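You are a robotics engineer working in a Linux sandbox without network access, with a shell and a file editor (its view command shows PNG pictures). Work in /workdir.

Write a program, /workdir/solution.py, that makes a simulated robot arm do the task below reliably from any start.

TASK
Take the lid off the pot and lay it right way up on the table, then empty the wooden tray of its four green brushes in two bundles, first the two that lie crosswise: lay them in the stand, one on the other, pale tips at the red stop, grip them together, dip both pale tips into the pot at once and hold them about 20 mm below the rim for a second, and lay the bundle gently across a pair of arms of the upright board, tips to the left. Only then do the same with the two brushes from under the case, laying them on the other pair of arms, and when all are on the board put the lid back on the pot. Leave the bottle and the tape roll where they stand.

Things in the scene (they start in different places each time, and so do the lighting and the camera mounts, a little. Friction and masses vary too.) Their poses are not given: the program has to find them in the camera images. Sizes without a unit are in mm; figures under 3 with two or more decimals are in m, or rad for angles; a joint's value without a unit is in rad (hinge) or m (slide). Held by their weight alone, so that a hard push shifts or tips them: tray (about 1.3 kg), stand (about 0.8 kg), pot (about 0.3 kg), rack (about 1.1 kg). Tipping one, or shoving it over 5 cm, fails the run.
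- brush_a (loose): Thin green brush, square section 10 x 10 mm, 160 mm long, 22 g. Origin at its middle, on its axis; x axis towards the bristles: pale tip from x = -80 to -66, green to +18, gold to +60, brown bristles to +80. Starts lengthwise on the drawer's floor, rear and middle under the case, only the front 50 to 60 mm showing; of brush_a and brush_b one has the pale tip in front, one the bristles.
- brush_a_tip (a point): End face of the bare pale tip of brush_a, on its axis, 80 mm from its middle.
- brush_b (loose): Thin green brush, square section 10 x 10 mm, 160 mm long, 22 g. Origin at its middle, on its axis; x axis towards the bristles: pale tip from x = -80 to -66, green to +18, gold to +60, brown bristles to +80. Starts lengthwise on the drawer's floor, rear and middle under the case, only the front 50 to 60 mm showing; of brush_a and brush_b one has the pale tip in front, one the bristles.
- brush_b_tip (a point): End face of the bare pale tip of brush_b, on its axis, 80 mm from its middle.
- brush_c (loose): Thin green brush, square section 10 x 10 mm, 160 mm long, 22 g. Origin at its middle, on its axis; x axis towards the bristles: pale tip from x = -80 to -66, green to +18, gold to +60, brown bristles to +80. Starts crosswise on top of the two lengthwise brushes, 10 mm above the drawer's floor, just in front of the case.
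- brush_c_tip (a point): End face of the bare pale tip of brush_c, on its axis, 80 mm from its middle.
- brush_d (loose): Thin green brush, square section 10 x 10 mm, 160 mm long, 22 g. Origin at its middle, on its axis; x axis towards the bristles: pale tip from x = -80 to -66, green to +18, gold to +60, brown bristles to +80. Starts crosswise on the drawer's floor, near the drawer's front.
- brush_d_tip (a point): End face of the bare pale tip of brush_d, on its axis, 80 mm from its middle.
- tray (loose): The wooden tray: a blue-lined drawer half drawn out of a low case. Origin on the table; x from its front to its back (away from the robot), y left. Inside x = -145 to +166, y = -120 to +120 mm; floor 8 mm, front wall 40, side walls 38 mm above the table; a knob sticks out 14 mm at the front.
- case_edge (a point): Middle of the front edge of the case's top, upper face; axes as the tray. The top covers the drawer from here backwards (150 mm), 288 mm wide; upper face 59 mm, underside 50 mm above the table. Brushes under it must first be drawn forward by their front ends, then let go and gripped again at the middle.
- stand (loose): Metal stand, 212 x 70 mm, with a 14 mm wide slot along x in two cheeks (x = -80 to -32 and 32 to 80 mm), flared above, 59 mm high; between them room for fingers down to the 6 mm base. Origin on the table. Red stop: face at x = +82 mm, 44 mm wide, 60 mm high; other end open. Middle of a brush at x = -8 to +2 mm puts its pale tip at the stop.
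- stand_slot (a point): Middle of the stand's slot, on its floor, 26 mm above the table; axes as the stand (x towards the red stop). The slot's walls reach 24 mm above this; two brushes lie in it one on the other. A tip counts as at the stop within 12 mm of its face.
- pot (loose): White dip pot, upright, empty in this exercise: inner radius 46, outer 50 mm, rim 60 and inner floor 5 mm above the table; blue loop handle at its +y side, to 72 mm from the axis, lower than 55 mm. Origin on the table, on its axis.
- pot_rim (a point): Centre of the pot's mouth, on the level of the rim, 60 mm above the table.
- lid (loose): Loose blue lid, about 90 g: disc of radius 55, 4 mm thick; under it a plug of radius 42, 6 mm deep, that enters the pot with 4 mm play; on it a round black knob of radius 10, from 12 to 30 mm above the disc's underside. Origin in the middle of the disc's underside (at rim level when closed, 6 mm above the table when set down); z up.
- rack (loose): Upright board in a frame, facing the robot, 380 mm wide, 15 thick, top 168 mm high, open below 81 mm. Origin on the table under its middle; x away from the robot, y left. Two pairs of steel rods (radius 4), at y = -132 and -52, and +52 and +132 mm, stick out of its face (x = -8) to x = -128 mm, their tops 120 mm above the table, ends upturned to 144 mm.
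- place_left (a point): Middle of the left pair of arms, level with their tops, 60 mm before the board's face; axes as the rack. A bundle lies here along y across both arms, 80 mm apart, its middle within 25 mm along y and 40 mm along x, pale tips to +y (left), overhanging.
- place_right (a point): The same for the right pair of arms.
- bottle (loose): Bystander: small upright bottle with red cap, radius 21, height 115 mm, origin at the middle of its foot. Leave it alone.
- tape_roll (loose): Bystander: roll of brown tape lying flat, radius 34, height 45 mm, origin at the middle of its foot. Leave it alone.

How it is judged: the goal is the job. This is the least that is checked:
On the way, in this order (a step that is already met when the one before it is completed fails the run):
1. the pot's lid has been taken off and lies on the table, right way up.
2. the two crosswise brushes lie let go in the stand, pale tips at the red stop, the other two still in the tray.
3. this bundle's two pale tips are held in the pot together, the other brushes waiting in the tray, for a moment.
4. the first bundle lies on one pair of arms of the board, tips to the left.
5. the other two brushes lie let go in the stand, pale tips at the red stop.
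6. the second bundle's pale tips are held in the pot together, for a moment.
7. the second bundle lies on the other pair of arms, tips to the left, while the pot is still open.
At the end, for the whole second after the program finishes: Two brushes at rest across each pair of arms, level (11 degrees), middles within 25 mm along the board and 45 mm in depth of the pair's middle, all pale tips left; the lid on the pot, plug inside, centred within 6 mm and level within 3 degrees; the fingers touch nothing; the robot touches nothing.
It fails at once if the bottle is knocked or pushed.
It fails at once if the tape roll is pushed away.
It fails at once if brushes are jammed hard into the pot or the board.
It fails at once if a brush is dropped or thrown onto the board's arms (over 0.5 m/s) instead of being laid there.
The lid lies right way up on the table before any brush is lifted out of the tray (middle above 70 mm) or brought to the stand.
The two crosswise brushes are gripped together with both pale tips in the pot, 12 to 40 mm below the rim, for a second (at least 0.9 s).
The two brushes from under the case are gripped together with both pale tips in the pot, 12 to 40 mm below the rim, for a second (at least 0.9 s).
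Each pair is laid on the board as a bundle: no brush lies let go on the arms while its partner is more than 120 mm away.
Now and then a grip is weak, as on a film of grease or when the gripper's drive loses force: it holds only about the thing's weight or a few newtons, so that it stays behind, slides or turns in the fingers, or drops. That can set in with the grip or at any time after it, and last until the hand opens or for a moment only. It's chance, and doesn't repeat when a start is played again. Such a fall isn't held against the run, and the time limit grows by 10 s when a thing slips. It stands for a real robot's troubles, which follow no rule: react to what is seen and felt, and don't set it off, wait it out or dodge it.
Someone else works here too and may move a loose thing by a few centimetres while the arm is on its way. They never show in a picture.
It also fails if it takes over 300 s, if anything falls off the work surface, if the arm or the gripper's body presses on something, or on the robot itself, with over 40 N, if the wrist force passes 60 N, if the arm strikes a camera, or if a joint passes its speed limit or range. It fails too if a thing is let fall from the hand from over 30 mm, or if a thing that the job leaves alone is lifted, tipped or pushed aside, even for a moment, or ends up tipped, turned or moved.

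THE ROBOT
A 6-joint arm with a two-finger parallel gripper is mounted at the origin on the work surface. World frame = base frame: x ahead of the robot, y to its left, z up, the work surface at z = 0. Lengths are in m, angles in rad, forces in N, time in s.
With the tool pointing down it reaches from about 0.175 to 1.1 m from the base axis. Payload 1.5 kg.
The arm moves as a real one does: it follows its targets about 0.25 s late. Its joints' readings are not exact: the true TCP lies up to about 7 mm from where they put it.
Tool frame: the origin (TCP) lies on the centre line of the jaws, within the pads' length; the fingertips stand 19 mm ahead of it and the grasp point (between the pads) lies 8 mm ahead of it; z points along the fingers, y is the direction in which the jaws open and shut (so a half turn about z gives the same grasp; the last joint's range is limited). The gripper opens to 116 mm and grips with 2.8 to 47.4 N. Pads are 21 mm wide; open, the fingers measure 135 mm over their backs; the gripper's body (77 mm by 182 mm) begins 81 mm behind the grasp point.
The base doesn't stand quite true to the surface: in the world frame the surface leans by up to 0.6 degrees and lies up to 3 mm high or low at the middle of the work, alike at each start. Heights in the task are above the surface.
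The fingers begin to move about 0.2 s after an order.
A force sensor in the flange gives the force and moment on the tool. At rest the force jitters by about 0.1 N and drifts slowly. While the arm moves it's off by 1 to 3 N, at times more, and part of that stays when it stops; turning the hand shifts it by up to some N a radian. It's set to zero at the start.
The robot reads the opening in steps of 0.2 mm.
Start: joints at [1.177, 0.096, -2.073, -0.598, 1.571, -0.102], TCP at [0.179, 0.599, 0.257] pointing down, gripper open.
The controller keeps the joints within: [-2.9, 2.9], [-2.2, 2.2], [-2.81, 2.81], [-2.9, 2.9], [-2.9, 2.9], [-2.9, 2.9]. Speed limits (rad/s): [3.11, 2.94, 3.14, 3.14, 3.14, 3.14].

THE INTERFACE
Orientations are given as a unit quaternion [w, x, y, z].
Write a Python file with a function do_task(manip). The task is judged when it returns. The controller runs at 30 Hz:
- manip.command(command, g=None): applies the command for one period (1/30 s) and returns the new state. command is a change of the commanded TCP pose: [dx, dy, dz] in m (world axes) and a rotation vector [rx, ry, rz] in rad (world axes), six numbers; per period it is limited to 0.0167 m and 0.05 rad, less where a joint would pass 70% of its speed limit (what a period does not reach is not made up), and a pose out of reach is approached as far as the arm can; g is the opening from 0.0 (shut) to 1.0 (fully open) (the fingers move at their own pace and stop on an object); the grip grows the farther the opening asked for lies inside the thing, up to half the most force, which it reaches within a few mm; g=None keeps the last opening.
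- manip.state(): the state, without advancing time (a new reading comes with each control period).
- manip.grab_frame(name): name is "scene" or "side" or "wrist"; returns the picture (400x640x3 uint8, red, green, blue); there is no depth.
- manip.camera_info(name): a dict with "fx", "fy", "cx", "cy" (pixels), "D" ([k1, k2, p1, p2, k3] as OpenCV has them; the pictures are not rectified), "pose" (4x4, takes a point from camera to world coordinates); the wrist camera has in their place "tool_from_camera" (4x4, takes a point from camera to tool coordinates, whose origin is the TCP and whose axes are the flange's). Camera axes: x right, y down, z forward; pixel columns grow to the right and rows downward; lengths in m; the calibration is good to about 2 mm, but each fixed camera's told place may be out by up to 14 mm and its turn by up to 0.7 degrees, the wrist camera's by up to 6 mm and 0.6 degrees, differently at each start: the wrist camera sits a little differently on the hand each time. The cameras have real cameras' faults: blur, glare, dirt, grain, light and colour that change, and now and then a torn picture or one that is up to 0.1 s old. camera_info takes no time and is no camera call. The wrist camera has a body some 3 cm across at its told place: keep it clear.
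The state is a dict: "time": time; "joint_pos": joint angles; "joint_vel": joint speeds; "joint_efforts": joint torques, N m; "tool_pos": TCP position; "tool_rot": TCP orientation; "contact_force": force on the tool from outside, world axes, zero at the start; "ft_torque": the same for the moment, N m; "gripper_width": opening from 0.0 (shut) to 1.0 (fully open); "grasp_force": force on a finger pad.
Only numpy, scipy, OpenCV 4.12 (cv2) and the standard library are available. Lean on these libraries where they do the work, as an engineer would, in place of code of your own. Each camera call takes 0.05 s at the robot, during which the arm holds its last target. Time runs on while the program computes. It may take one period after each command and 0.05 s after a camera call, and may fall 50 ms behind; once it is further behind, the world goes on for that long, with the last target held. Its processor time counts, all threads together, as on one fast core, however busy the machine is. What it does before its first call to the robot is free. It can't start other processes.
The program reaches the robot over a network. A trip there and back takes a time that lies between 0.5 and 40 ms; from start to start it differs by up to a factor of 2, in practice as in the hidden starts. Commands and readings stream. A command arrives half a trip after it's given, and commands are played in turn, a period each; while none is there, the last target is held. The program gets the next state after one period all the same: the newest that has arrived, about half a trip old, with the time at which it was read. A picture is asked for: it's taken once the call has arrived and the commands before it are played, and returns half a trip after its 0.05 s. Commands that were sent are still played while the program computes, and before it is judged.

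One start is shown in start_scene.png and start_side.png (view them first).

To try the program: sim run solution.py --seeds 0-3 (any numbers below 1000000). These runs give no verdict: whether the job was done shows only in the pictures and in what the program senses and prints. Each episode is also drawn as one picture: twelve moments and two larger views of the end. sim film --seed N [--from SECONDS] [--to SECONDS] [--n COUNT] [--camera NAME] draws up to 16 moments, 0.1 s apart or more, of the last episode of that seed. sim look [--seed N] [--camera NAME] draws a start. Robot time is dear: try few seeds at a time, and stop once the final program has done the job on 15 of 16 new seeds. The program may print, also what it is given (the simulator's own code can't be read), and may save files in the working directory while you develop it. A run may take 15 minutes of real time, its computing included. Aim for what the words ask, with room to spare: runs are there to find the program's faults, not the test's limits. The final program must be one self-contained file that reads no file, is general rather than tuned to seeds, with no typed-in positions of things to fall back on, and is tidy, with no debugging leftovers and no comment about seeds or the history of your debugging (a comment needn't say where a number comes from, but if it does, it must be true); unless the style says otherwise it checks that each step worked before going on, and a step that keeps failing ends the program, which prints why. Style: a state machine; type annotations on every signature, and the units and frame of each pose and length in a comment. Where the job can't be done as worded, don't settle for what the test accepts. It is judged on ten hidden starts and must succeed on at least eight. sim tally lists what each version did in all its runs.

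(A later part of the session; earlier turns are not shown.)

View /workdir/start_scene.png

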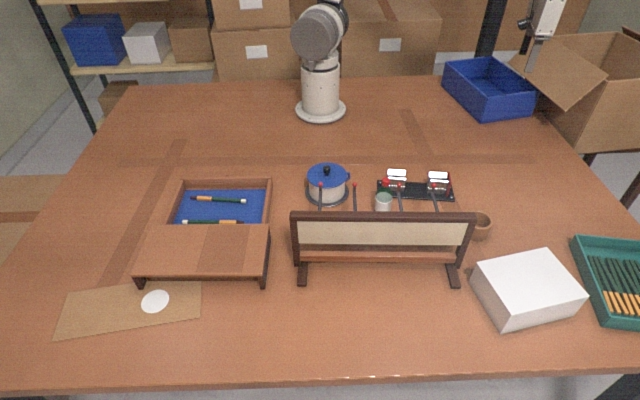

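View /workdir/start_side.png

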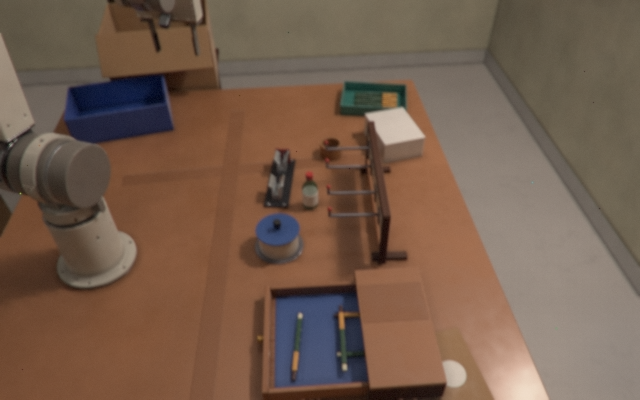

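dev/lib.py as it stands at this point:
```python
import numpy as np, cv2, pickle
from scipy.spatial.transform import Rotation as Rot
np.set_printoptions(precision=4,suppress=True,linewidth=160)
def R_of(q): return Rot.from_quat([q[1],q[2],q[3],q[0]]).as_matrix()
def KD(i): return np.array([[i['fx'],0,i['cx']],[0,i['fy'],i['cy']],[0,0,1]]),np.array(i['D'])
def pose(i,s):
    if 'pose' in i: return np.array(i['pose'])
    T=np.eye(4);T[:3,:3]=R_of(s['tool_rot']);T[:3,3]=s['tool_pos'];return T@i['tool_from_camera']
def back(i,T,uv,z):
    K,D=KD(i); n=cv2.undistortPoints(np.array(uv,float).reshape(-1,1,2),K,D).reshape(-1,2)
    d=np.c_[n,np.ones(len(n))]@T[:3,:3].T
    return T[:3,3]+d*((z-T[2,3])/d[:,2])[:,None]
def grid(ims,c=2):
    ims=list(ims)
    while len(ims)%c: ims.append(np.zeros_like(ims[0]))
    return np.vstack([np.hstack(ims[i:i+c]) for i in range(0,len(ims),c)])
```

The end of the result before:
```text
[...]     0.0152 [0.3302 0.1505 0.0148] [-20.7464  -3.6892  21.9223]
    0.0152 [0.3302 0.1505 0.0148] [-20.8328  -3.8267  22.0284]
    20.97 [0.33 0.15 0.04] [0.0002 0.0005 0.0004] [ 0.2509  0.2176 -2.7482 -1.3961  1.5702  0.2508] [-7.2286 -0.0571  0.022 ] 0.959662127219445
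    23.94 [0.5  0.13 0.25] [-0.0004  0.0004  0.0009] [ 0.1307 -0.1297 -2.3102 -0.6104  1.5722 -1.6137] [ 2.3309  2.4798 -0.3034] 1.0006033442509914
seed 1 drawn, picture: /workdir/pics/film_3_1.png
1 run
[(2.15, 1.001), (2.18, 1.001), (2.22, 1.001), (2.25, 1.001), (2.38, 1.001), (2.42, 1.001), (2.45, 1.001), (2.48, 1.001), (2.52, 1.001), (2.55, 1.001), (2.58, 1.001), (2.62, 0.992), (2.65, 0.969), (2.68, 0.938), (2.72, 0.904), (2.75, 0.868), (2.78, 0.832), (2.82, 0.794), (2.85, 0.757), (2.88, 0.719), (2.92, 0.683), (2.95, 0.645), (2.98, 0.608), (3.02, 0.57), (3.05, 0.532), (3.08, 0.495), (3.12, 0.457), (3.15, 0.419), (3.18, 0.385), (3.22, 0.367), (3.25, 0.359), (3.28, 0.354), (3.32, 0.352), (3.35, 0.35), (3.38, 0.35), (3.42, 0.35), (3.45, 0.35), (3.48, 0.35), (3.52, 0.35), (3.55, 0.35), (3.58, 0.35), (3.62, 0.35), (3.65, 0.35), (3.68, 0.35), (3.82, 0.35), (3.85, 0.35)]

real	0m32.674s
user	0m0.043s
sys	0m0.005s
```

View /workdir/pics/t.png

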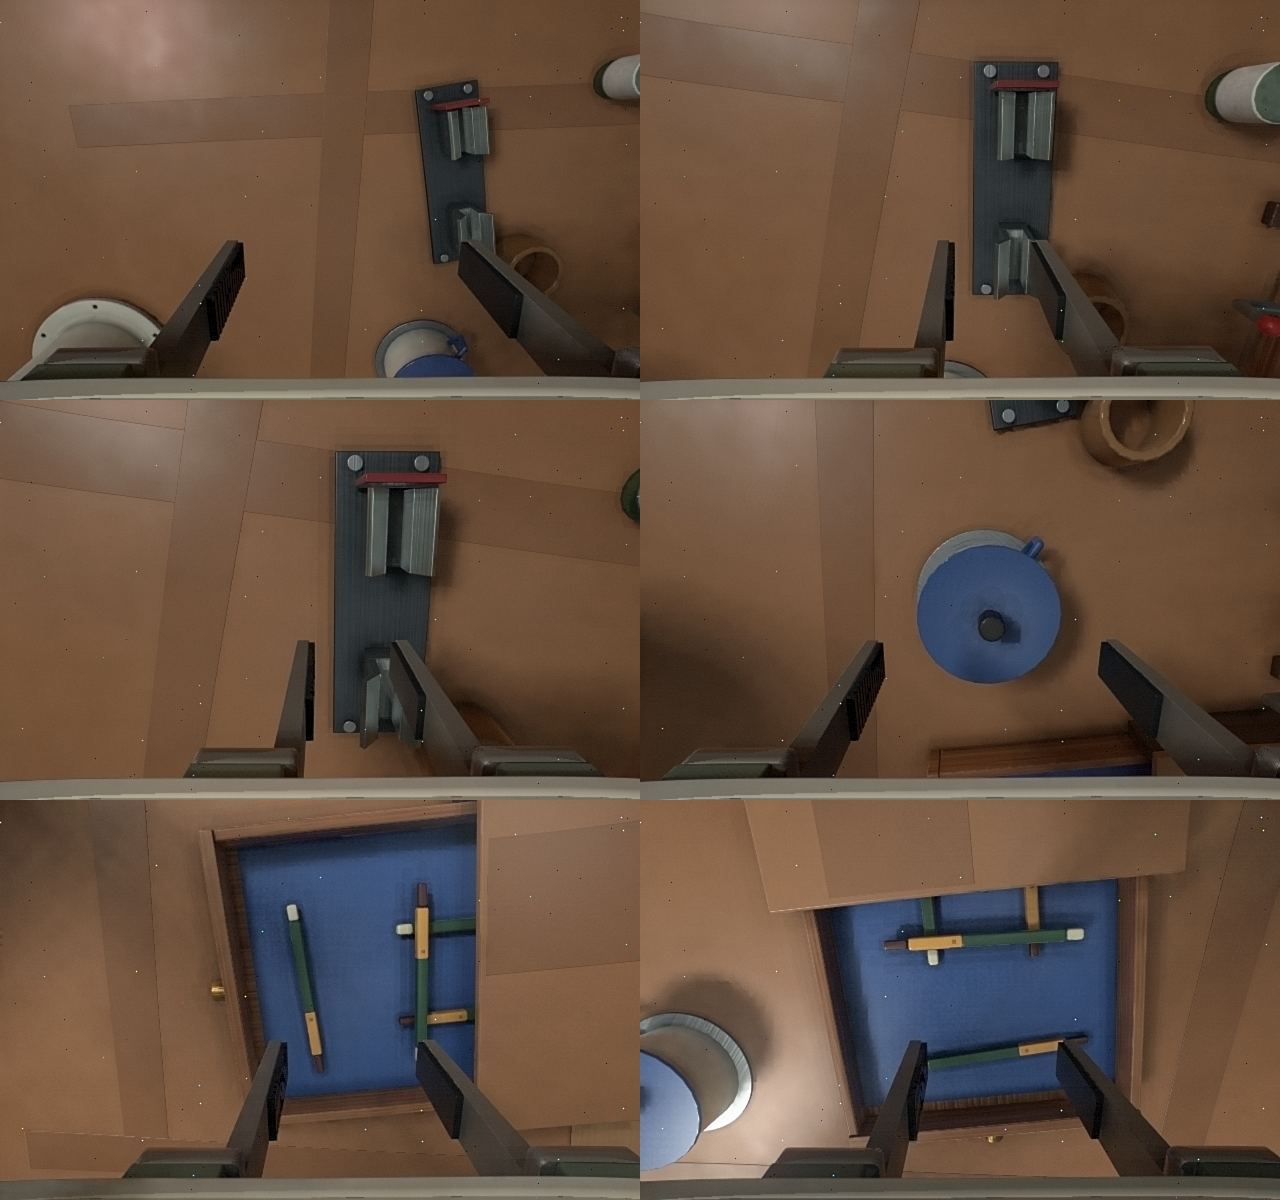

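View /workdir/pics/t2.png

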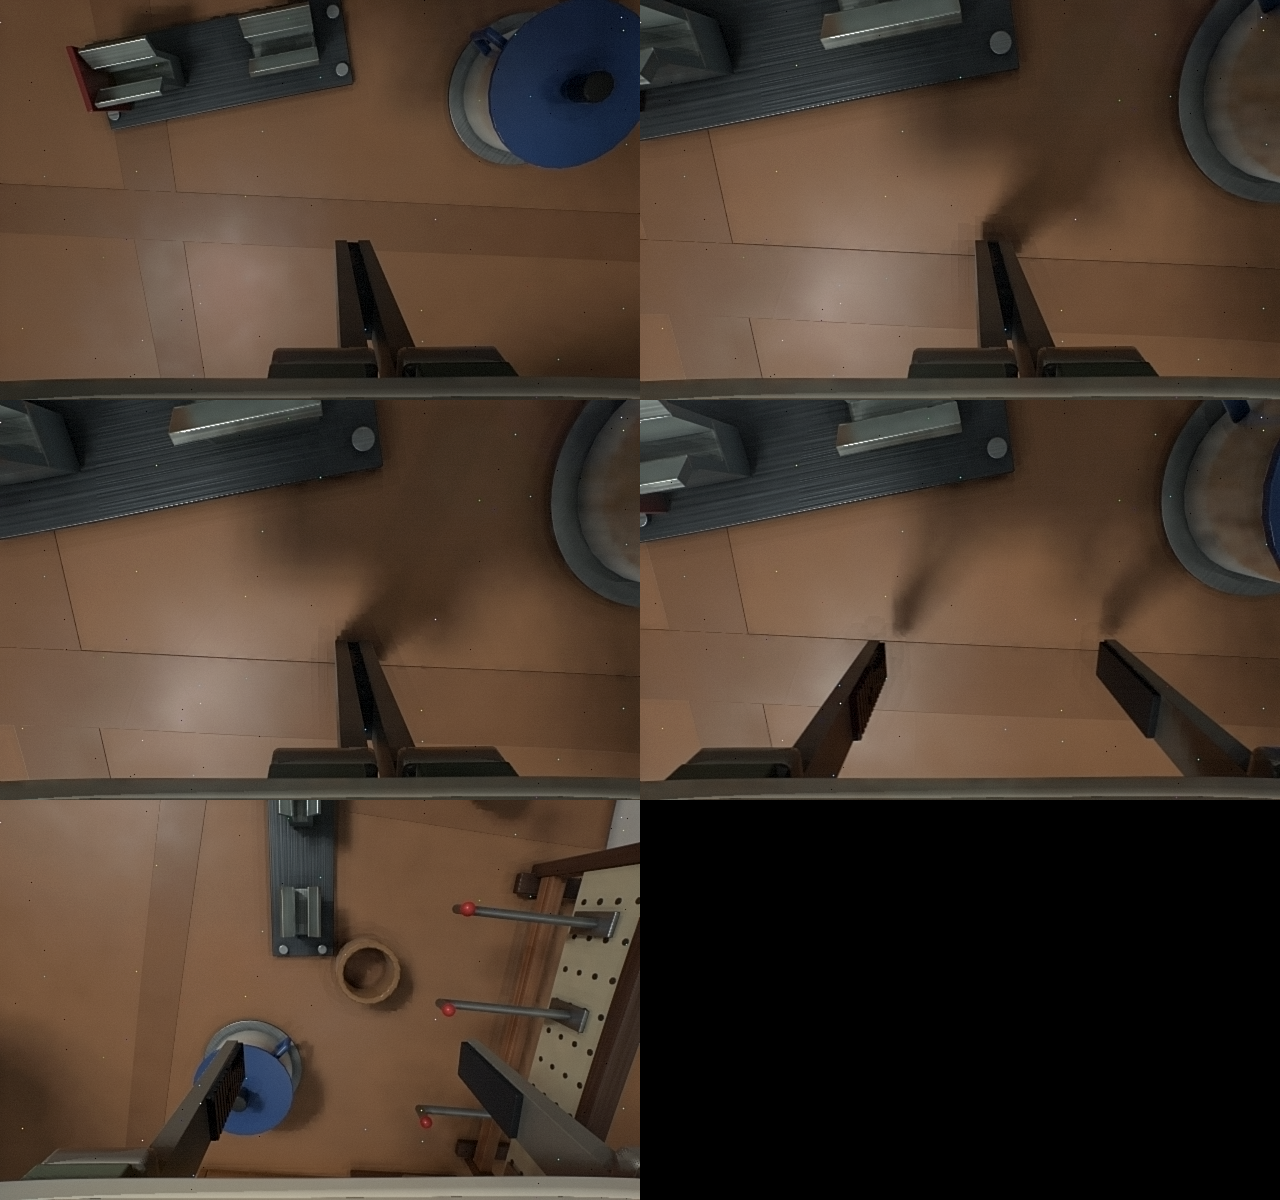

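```bash
cd /workdir && python3 -c "
import sys;sys.path.insert(0,'dev')
from lib import *
info,frames,log=pickle.load(open('data/probe2.pkl','rb'))
w=[f[1][:,:,::-1] for f in frames if f[0]=='wrist']
def z(im,x,y,W=160,H=120,k=4): 
    c=im[y:y+H,x:x+W].astype(float)/255
    return cv2.resize((np.clip(c*1.6,0,1)**0.7*255).astype(np.uint8),None,fx=k,fy=k,interpolation=cv2.INTER_CUBIC)
cv2.imwrite('pics/t.png',grid([z(w[0],130,230),z(w[0],440,230),z(w[6],290,230),z(w[2],310,45,160,120),z(w[4],360,70),z(w[2],310,230)]))
s=[f[1][:,:,::-1] for f in frames if f[0]!='wrist']
cv2.imwrite('pics/t2.png',grid(s[:4]))
"
```

View /workdir/pics/t.png

View /workdir/pics/t2.png

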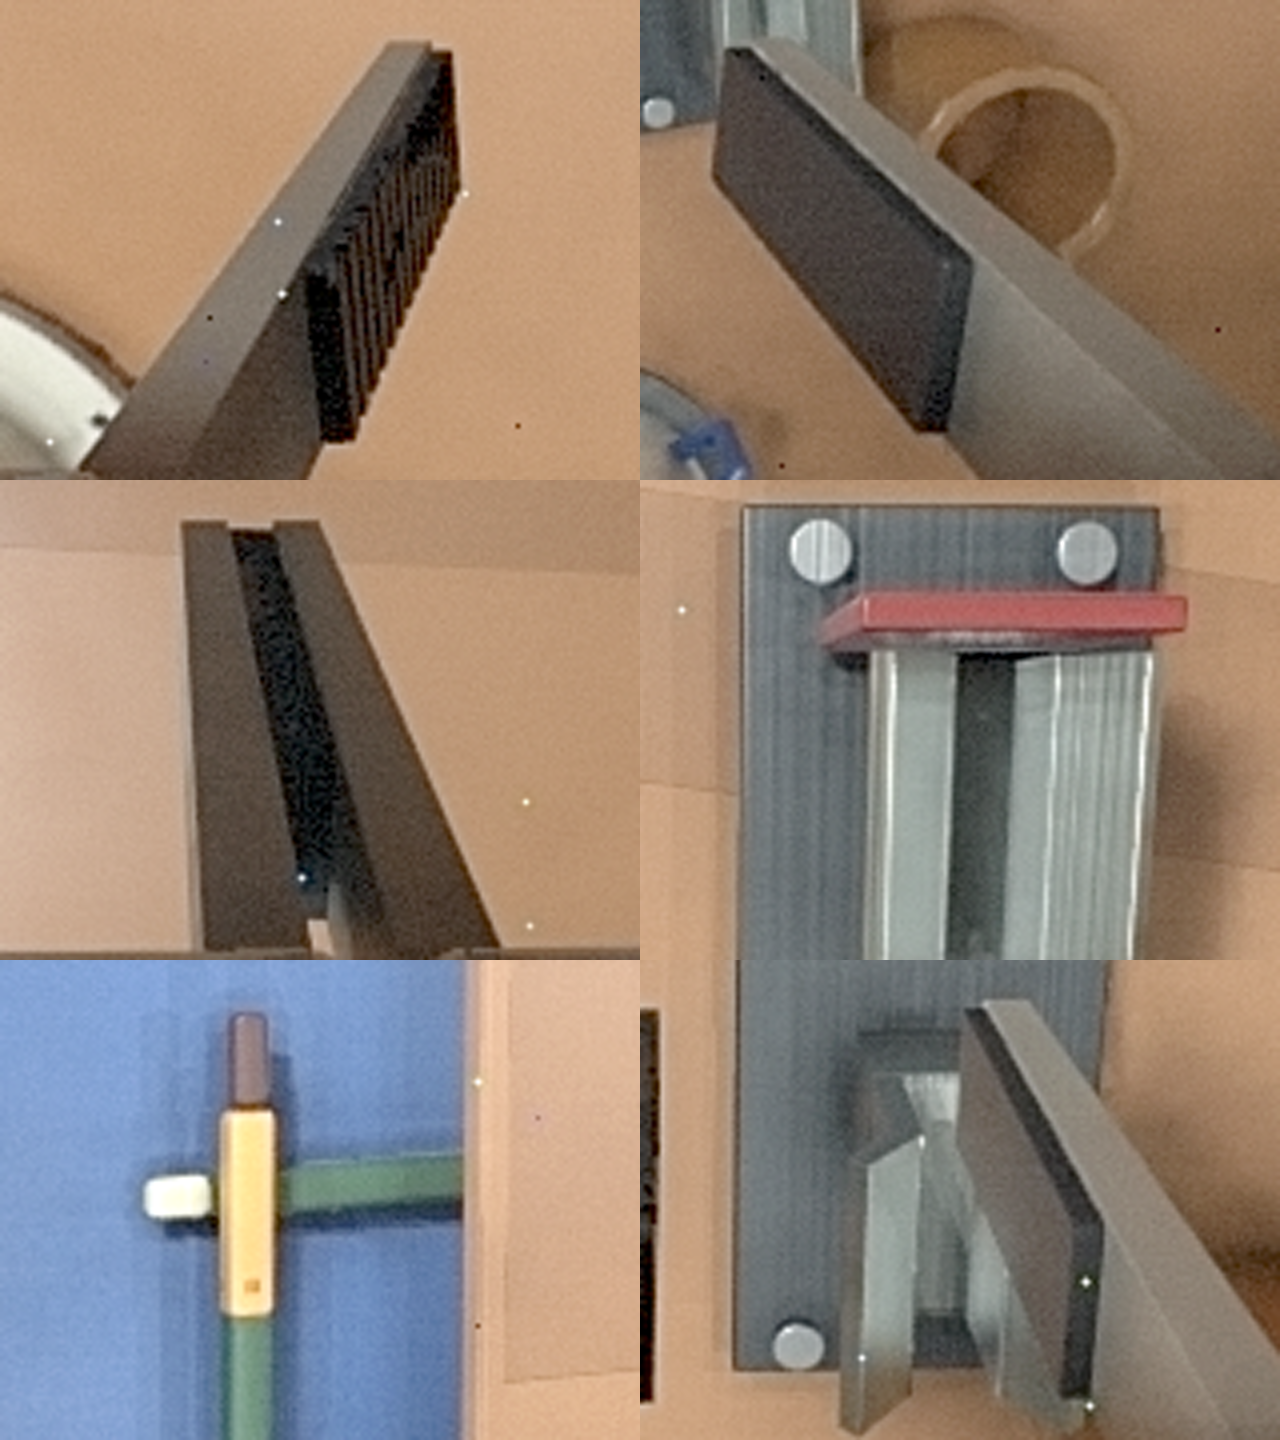

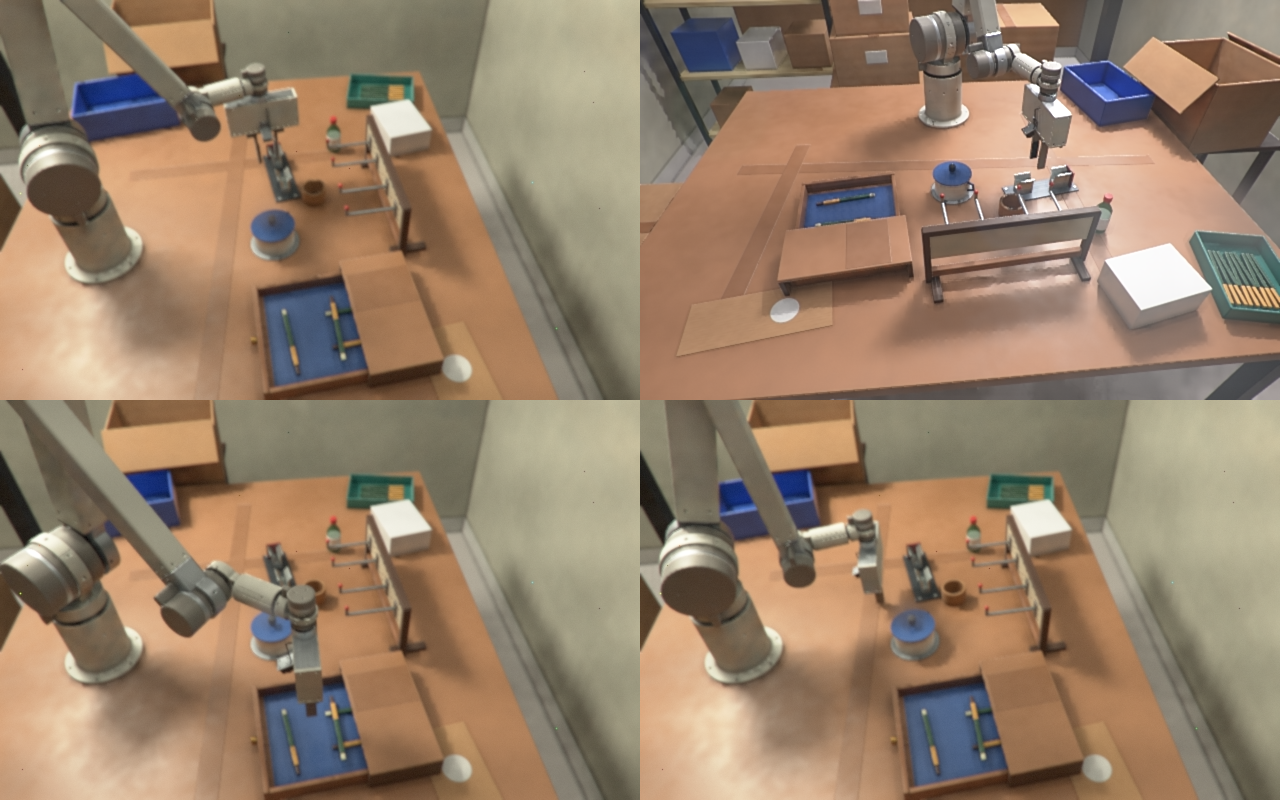

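```bash
cd /workdir && cat > dev/probe3.py <<'EOF'
import numpy as np, cv2, pickle, time, os, glob
from scipy.spatial.transform import Rotation as Rot
def R_of(q): return Rot.from_quat([q[1],q[2],q[3],q[0]]).as_matrix()
def do_task(manip):
    np.set_printoptions(precision=4,suppress=True)
    s=manip.state()
    info={n:manip.camera_info(n) for n in ('scene','side','wrist')}
    print(info['wrist'])
    frames=[]; log=[]
    def snap(n):
        im=manip.grab_frame(n); frames.append((n,im,manip.state()))
    p=np.array(s['tool_pos']); R=R_of(s['tool_rot'])
    def go(pt,Rt,g=None,v=0.45):
        nonlocal p,R
        rv=Rot.from_matrix(Rt@R.T).as_rotvec(); d=np.array(pt)-p
        T=max(np.linalg.norm(d)/v,np.linalg.norm(rv)/1.4,0.3)*1.5; n=int(T*30)+1
        u=np.linspace(0,1,n+1); u=3*u**2-2*u**3
        for du in np.diff(u):
            st=manip.command(np.r_[d*du,rv*du],g); p=p+d*du; log.append((p.copy(),st))
        R=Rt
        for i in range(14):
            st=manip.command(np.zeros(6)); log.append((p.copy(),st))
    def down(yaw): return Rot.from_euler('z',np.radians(yaw)).as_matrix()@np.diag([1.,-1,-1])
    snap('wrist')
    go([0.3,0.35,0.33],down(73)); snap('wrist');snap('wrist')
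    go([0.53,0.2,0.38],down(0),0); snap('wrist')
    go([0.53,-0.2,0.38],down(0),0); snap('wrist')
    go([0.49,-0.37,0.17],down(90),1); snap('wrist')
    go([0.43,-0.03,0.16],down(90),1); snap('wrist')
    go([0.43,0.22,0.16],down(90),1); snap('wrist')
    go([0.62,0.13,0.24],down(90),1); snap('wrist')
    pickle.dump((info,frames,log),open('/workdir/data/p3_%d.pkl'%int(time.time()*1000%1e9),'wb'))
EOF
time sim run dev/probe3.py --seeds 2-7; ls data;  python3 -c "
import sys,glob;sys.path.insert(0,'dev')
from lib import *
D=[pickle.load(open(f,'rb')) for f in sorted(glob.glob('data/p3_*'))]
for k,n in ((3,'t'),(5,'t2'),(7,'t3')):
    cv2.imwrite(f'pics/{n}.png',grid([d[1][k][1][:,:,::-1] for d in D]))
"
```

View /workdir/pics/t.png

View /workdir/pics/t2.png

View /workdir/pics/t3.png

```text
seed 2: ran (13.48 s)
  peaks (forces smoothed over 0.04 s; joint_speed as a share of its limit): {'wrist_N': 1.19, 'joint_speed': 0.5}; upsets: ['stand was moved 19 mm at 8.8 s']
  printed:
    {'fx': 359.62222222222226, 'fy': 360.9111111111111, 'cx': 319.5, 'cy': 199.5, 'D': array([-0.0654,  0.06  ,  0.    ,  0.    ,  0.    ]), 'tool_from_camera': array([[ 0.    , -0.965 , -0.2624,  0.0795],
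           [ 1.    , -0.    ,  0.0002, -0.0218],
           [-0.0002, -0.2624,  0.965 , -0.1594],
           [ 0.    ,  0.    ,  0.    ,  1.    ]])}
seed 3: ran (13.61 s)
  peaks (forces smoothed over 0.04 s; joint_speed as a share of its limit): {'wrist_N': 1.19, 'joint_speed': 0.5}; upsets: ['stand was moved 25 mm at 9.9 s']
  printed:
    {'fx': 359.62222222222226, 'fy': 360.9111111111111, 'cx': 319.5, 'cy': 199.5, 'D': array([-0.0654,  0.06  ,  0.    ,  0.    ,  0.    ]), 'tool_from_camera': array([[ 0.    , -0.965 , -0.2624,  0.0795],
           [ 1.    , -0.    ,  0.0002, -0.0217],
           [-0.0002, -0.2624,  0.965 , -0.1594],
           [ 0.    ,  0.    ,  0.    ,  1.    ]])}
seed 4: ran (13.47 s)
  peaks (forces smoothed over 0.04 s; joint_speed as a share of its limit): {'wrist_N': 1.2, 'joint_speed': 0.5}
  printed:
    {'fx': 359.62222222222226, 'fy': 360.9111111111111, 'cx': 319.5, 'cy': 199.5, 'D': array([-0.0654,  0.06  ,  0.    ,  0.    ,  0.    ]), 'tool_from_camera': array([[ 0.    , -0.965 , -0.2624,  0.0795],
           [ 1.    , -0.    ,  0.0002, -0.0217],
           [-0.0002, -0.2624,  0.965 , -0.1594],
           [ 0.    ,  0.    ,  0.    ,  1.    ]])}
seed 5: ran (13.61 s)
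  peaks (forces smoothed over 0.04 s; joint_speed as a share of its limit): {'wrist_N': 1.2, 'joint_speed': 0.5}
  printed:
    {'fx': 359.62222222222226, 'fy': 360.9111111111111, 'cx': 319.5, 'cy': 199.5, 'D': array([-0.0654,  0.06  ,  0.    ,  0.    ,  0.    ]), 'tool_from_camera': array([[ 0.    , -0.965 , -0.2624,  0.0795],
           [ 1.    , -0.    ,  0.0002, -0.0218],
           [-0.0002, -0.2624,  0.965 , -0.1594],
           [ 0.    ,  0.    ,  0.    ,  1.    ]])}
seed 6: ran (13.54 s)
  peaks (forces smoothed over 0.04 s; joint_speed as a share of its limit): {'wrist_N': 1.2, 'joint_speed': 0.5}
  printed:
    {'fx': 359.62222222222226, 'fy': 360.9111111111111, 'cx': 319.5, 'cy': 199.5, 'D': array([-0.0654,  0.06  ,  0.    ,  0.    ,  0.    ]), 'tool_from_camera': array([[ 0.    , -0.965 , -0.2624,  0.0795],
           [ 1.    , -0.    ,  0.0002, -0.0217],
           [-0.0002, -0.2624,  0.965 , -0.1594],
           [ 0.    ,  0.    ,  0.    ,  1.    ]])}
seed 7: ran (13.61 s)
  peaks (forces smoothed over 0.04 s; joint_speed as a share of its limit): {'wrist_N': 1.2, 'joint_speed': 0.5}
  printed:
    {'fx': 359.62222222222226, 'fy': 360.9111111111111, 'cx': 319.5, 'cy': 199.5, 'D': array([-0.0654,  0.06  ,  0.    ,  0.    ,  0.    ]), 'tool_from_camera': array([[ 0.    , -0.965 , -0.2624,  0.0795],
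           [ 1.    , -0.    ,  0.0002, -0.0217],
           [-0.0002, -0.2624,  0.965 , -0.1594],
           [ 0.    ,  0.    ,  0.    ,  1.    ]])}
seed 2 drawn, picture: /workdir/pics/film_9_2.png
seed 3 drawn, picture: /workdir/pics/film_9_3.png
seed 4 drawn, picture: /workdir/pics/film_9_4.png
seed 5 drawn, picture: /workdir/pics/film_9_5.png
seed 6 drawn, picture: /workdir/pics/film_9_6.png
seed 7 drawn, picture: /workdir/pics/film_9_7.png
6 run
p3_218376790.pkl
p3_218378126.pkl
p3_218380916.pkl
p3_218381651.pkl
p3_218397552.pkl
p3_218399371.pkl
probe1.pkl
probe2.pkl

real	0m45.028s
user	0m0.034s
sys	0m0.006s
```

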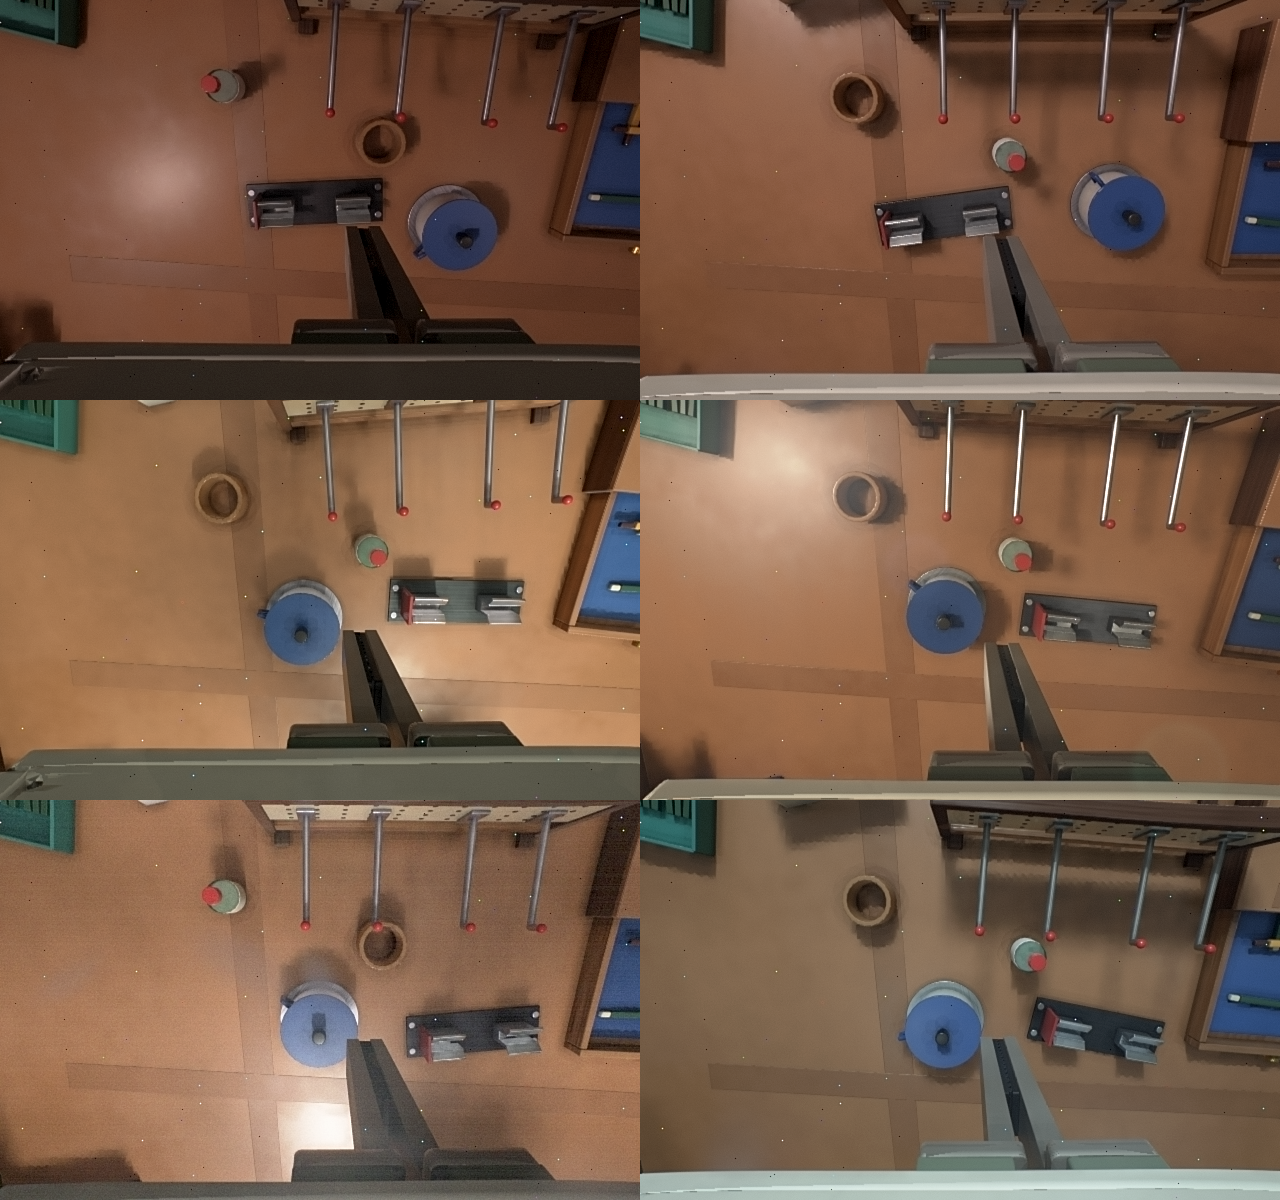

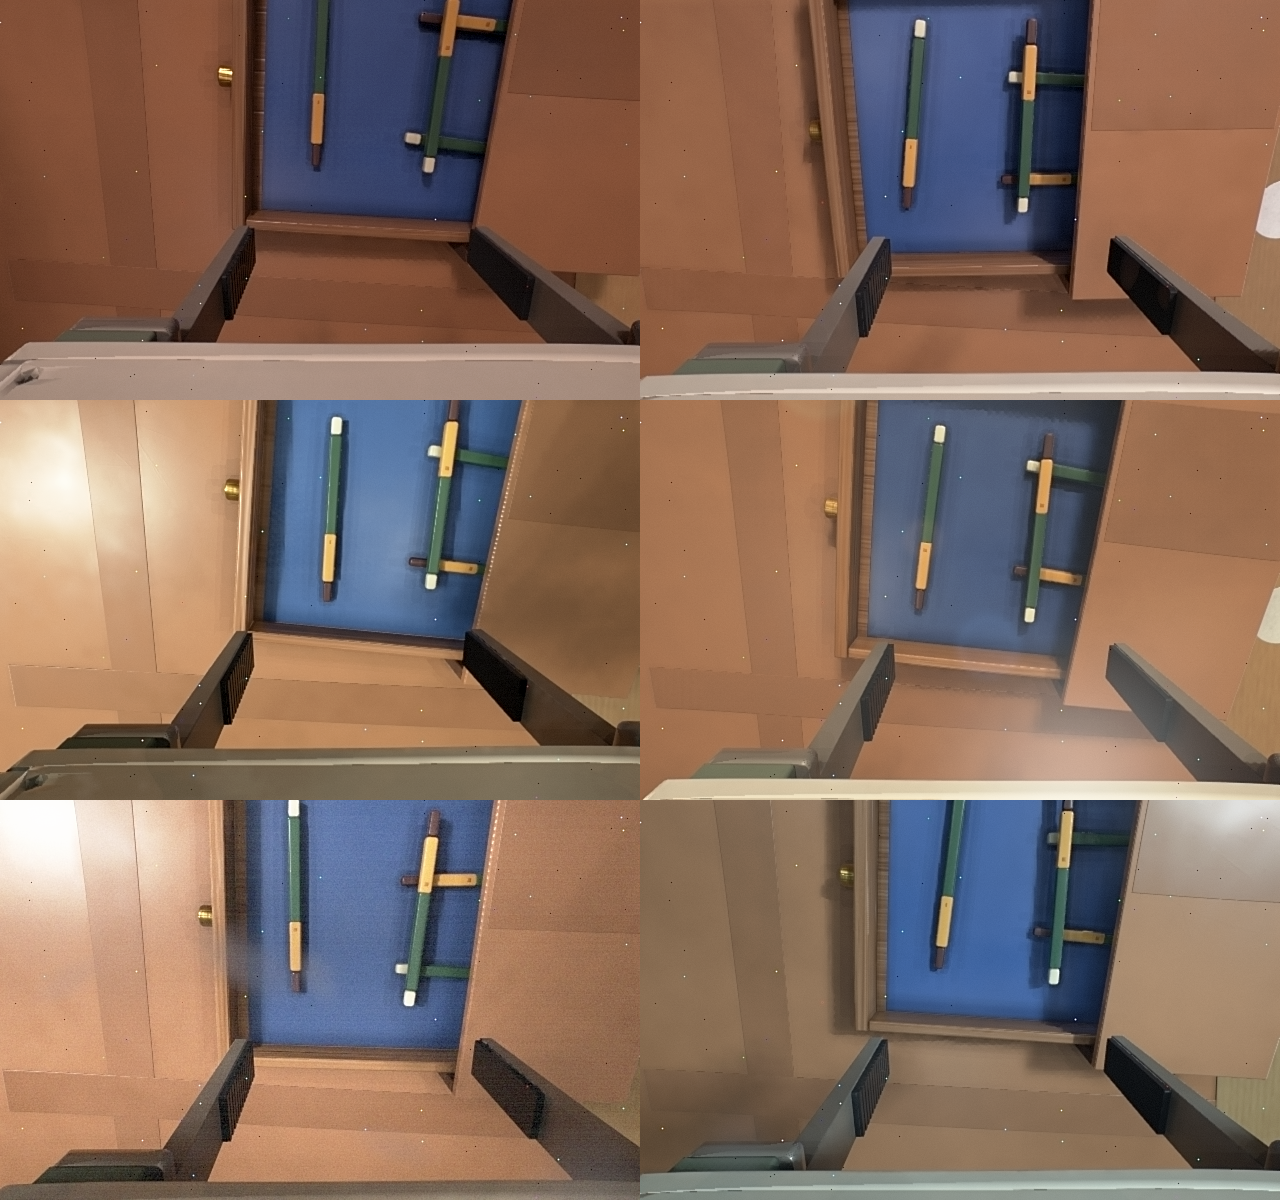

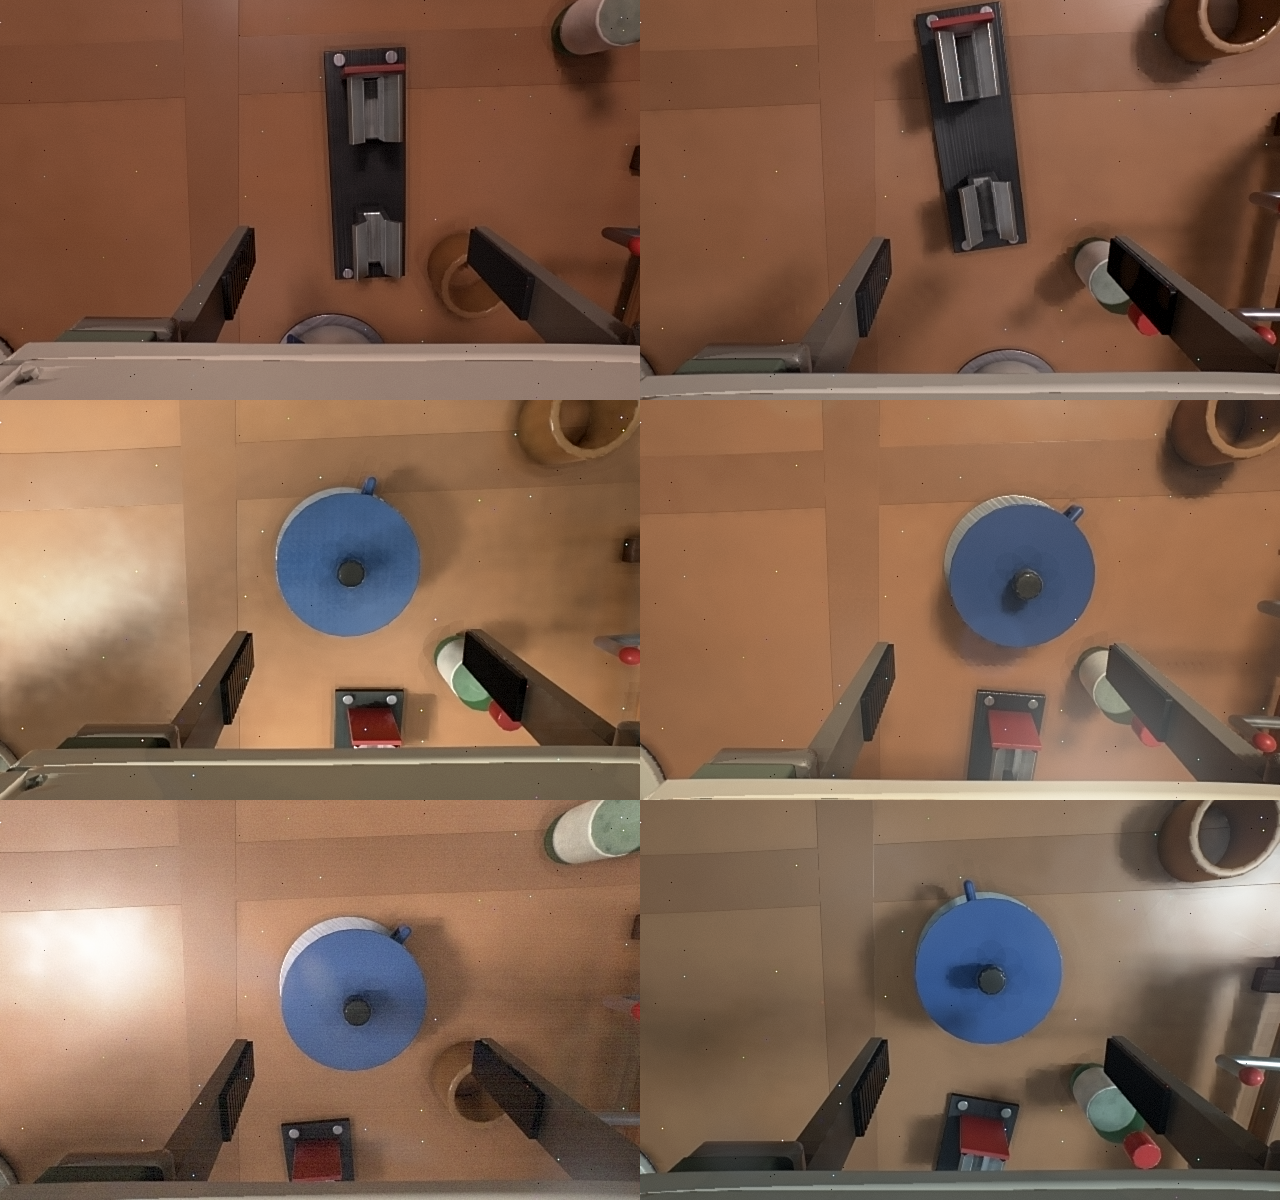

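```bash
cd /workdir && python3 -c "
import sys,glob;sys.path.insert(0,'dev')
from lib import *
D=[pickle.load(open(f,'rb')) for f in sorted(glob.glob('data/p3_*'))]
for k,n in ((1,'t'),(8,'t2')):
    cv2.imwrite(f'pics/{n}.png',grid([d[1][k][1][:,:,::-1] for d in D]))
# white balanced on table
out=[]
for d in D:
    im=cv2.medianBlur(d[1][3][1],3).astype(np.float32)
    med=np.median(im[:330].reshape(-1,3),0); print(med,med/med[1])
    L=np.log(im+6)-np.log(med+6)
    a=L[...,0]-L[...,1]; b=L[...,2]-L[...,1]
    out+= [np.clip(128+a*200,0,255).astype(np.uint8),np.clip(128+b*120,0,255).astype(np.uint8)]
cv2.imwrite('pics/t3.png',grid(out[:6]))
"
```

View /workdir/pics/t.png

View /workdir/pics/t2.png

View /workdir/pics/t3.png

```text
[105.  64.  47.] [1.6406 1.     0.7344]
[118.  78.  57.] [1.5128 1.     0.7308]
[155. 113.  79.] [1.3717 1.     0.6991]
[143. 101.  73.] [1.4158 1.     0.7228]
[148. 110.  83.] [1.3455 1.     0.7545]
[112.  93.  74.] [1.2043 1.     0.7957]
```

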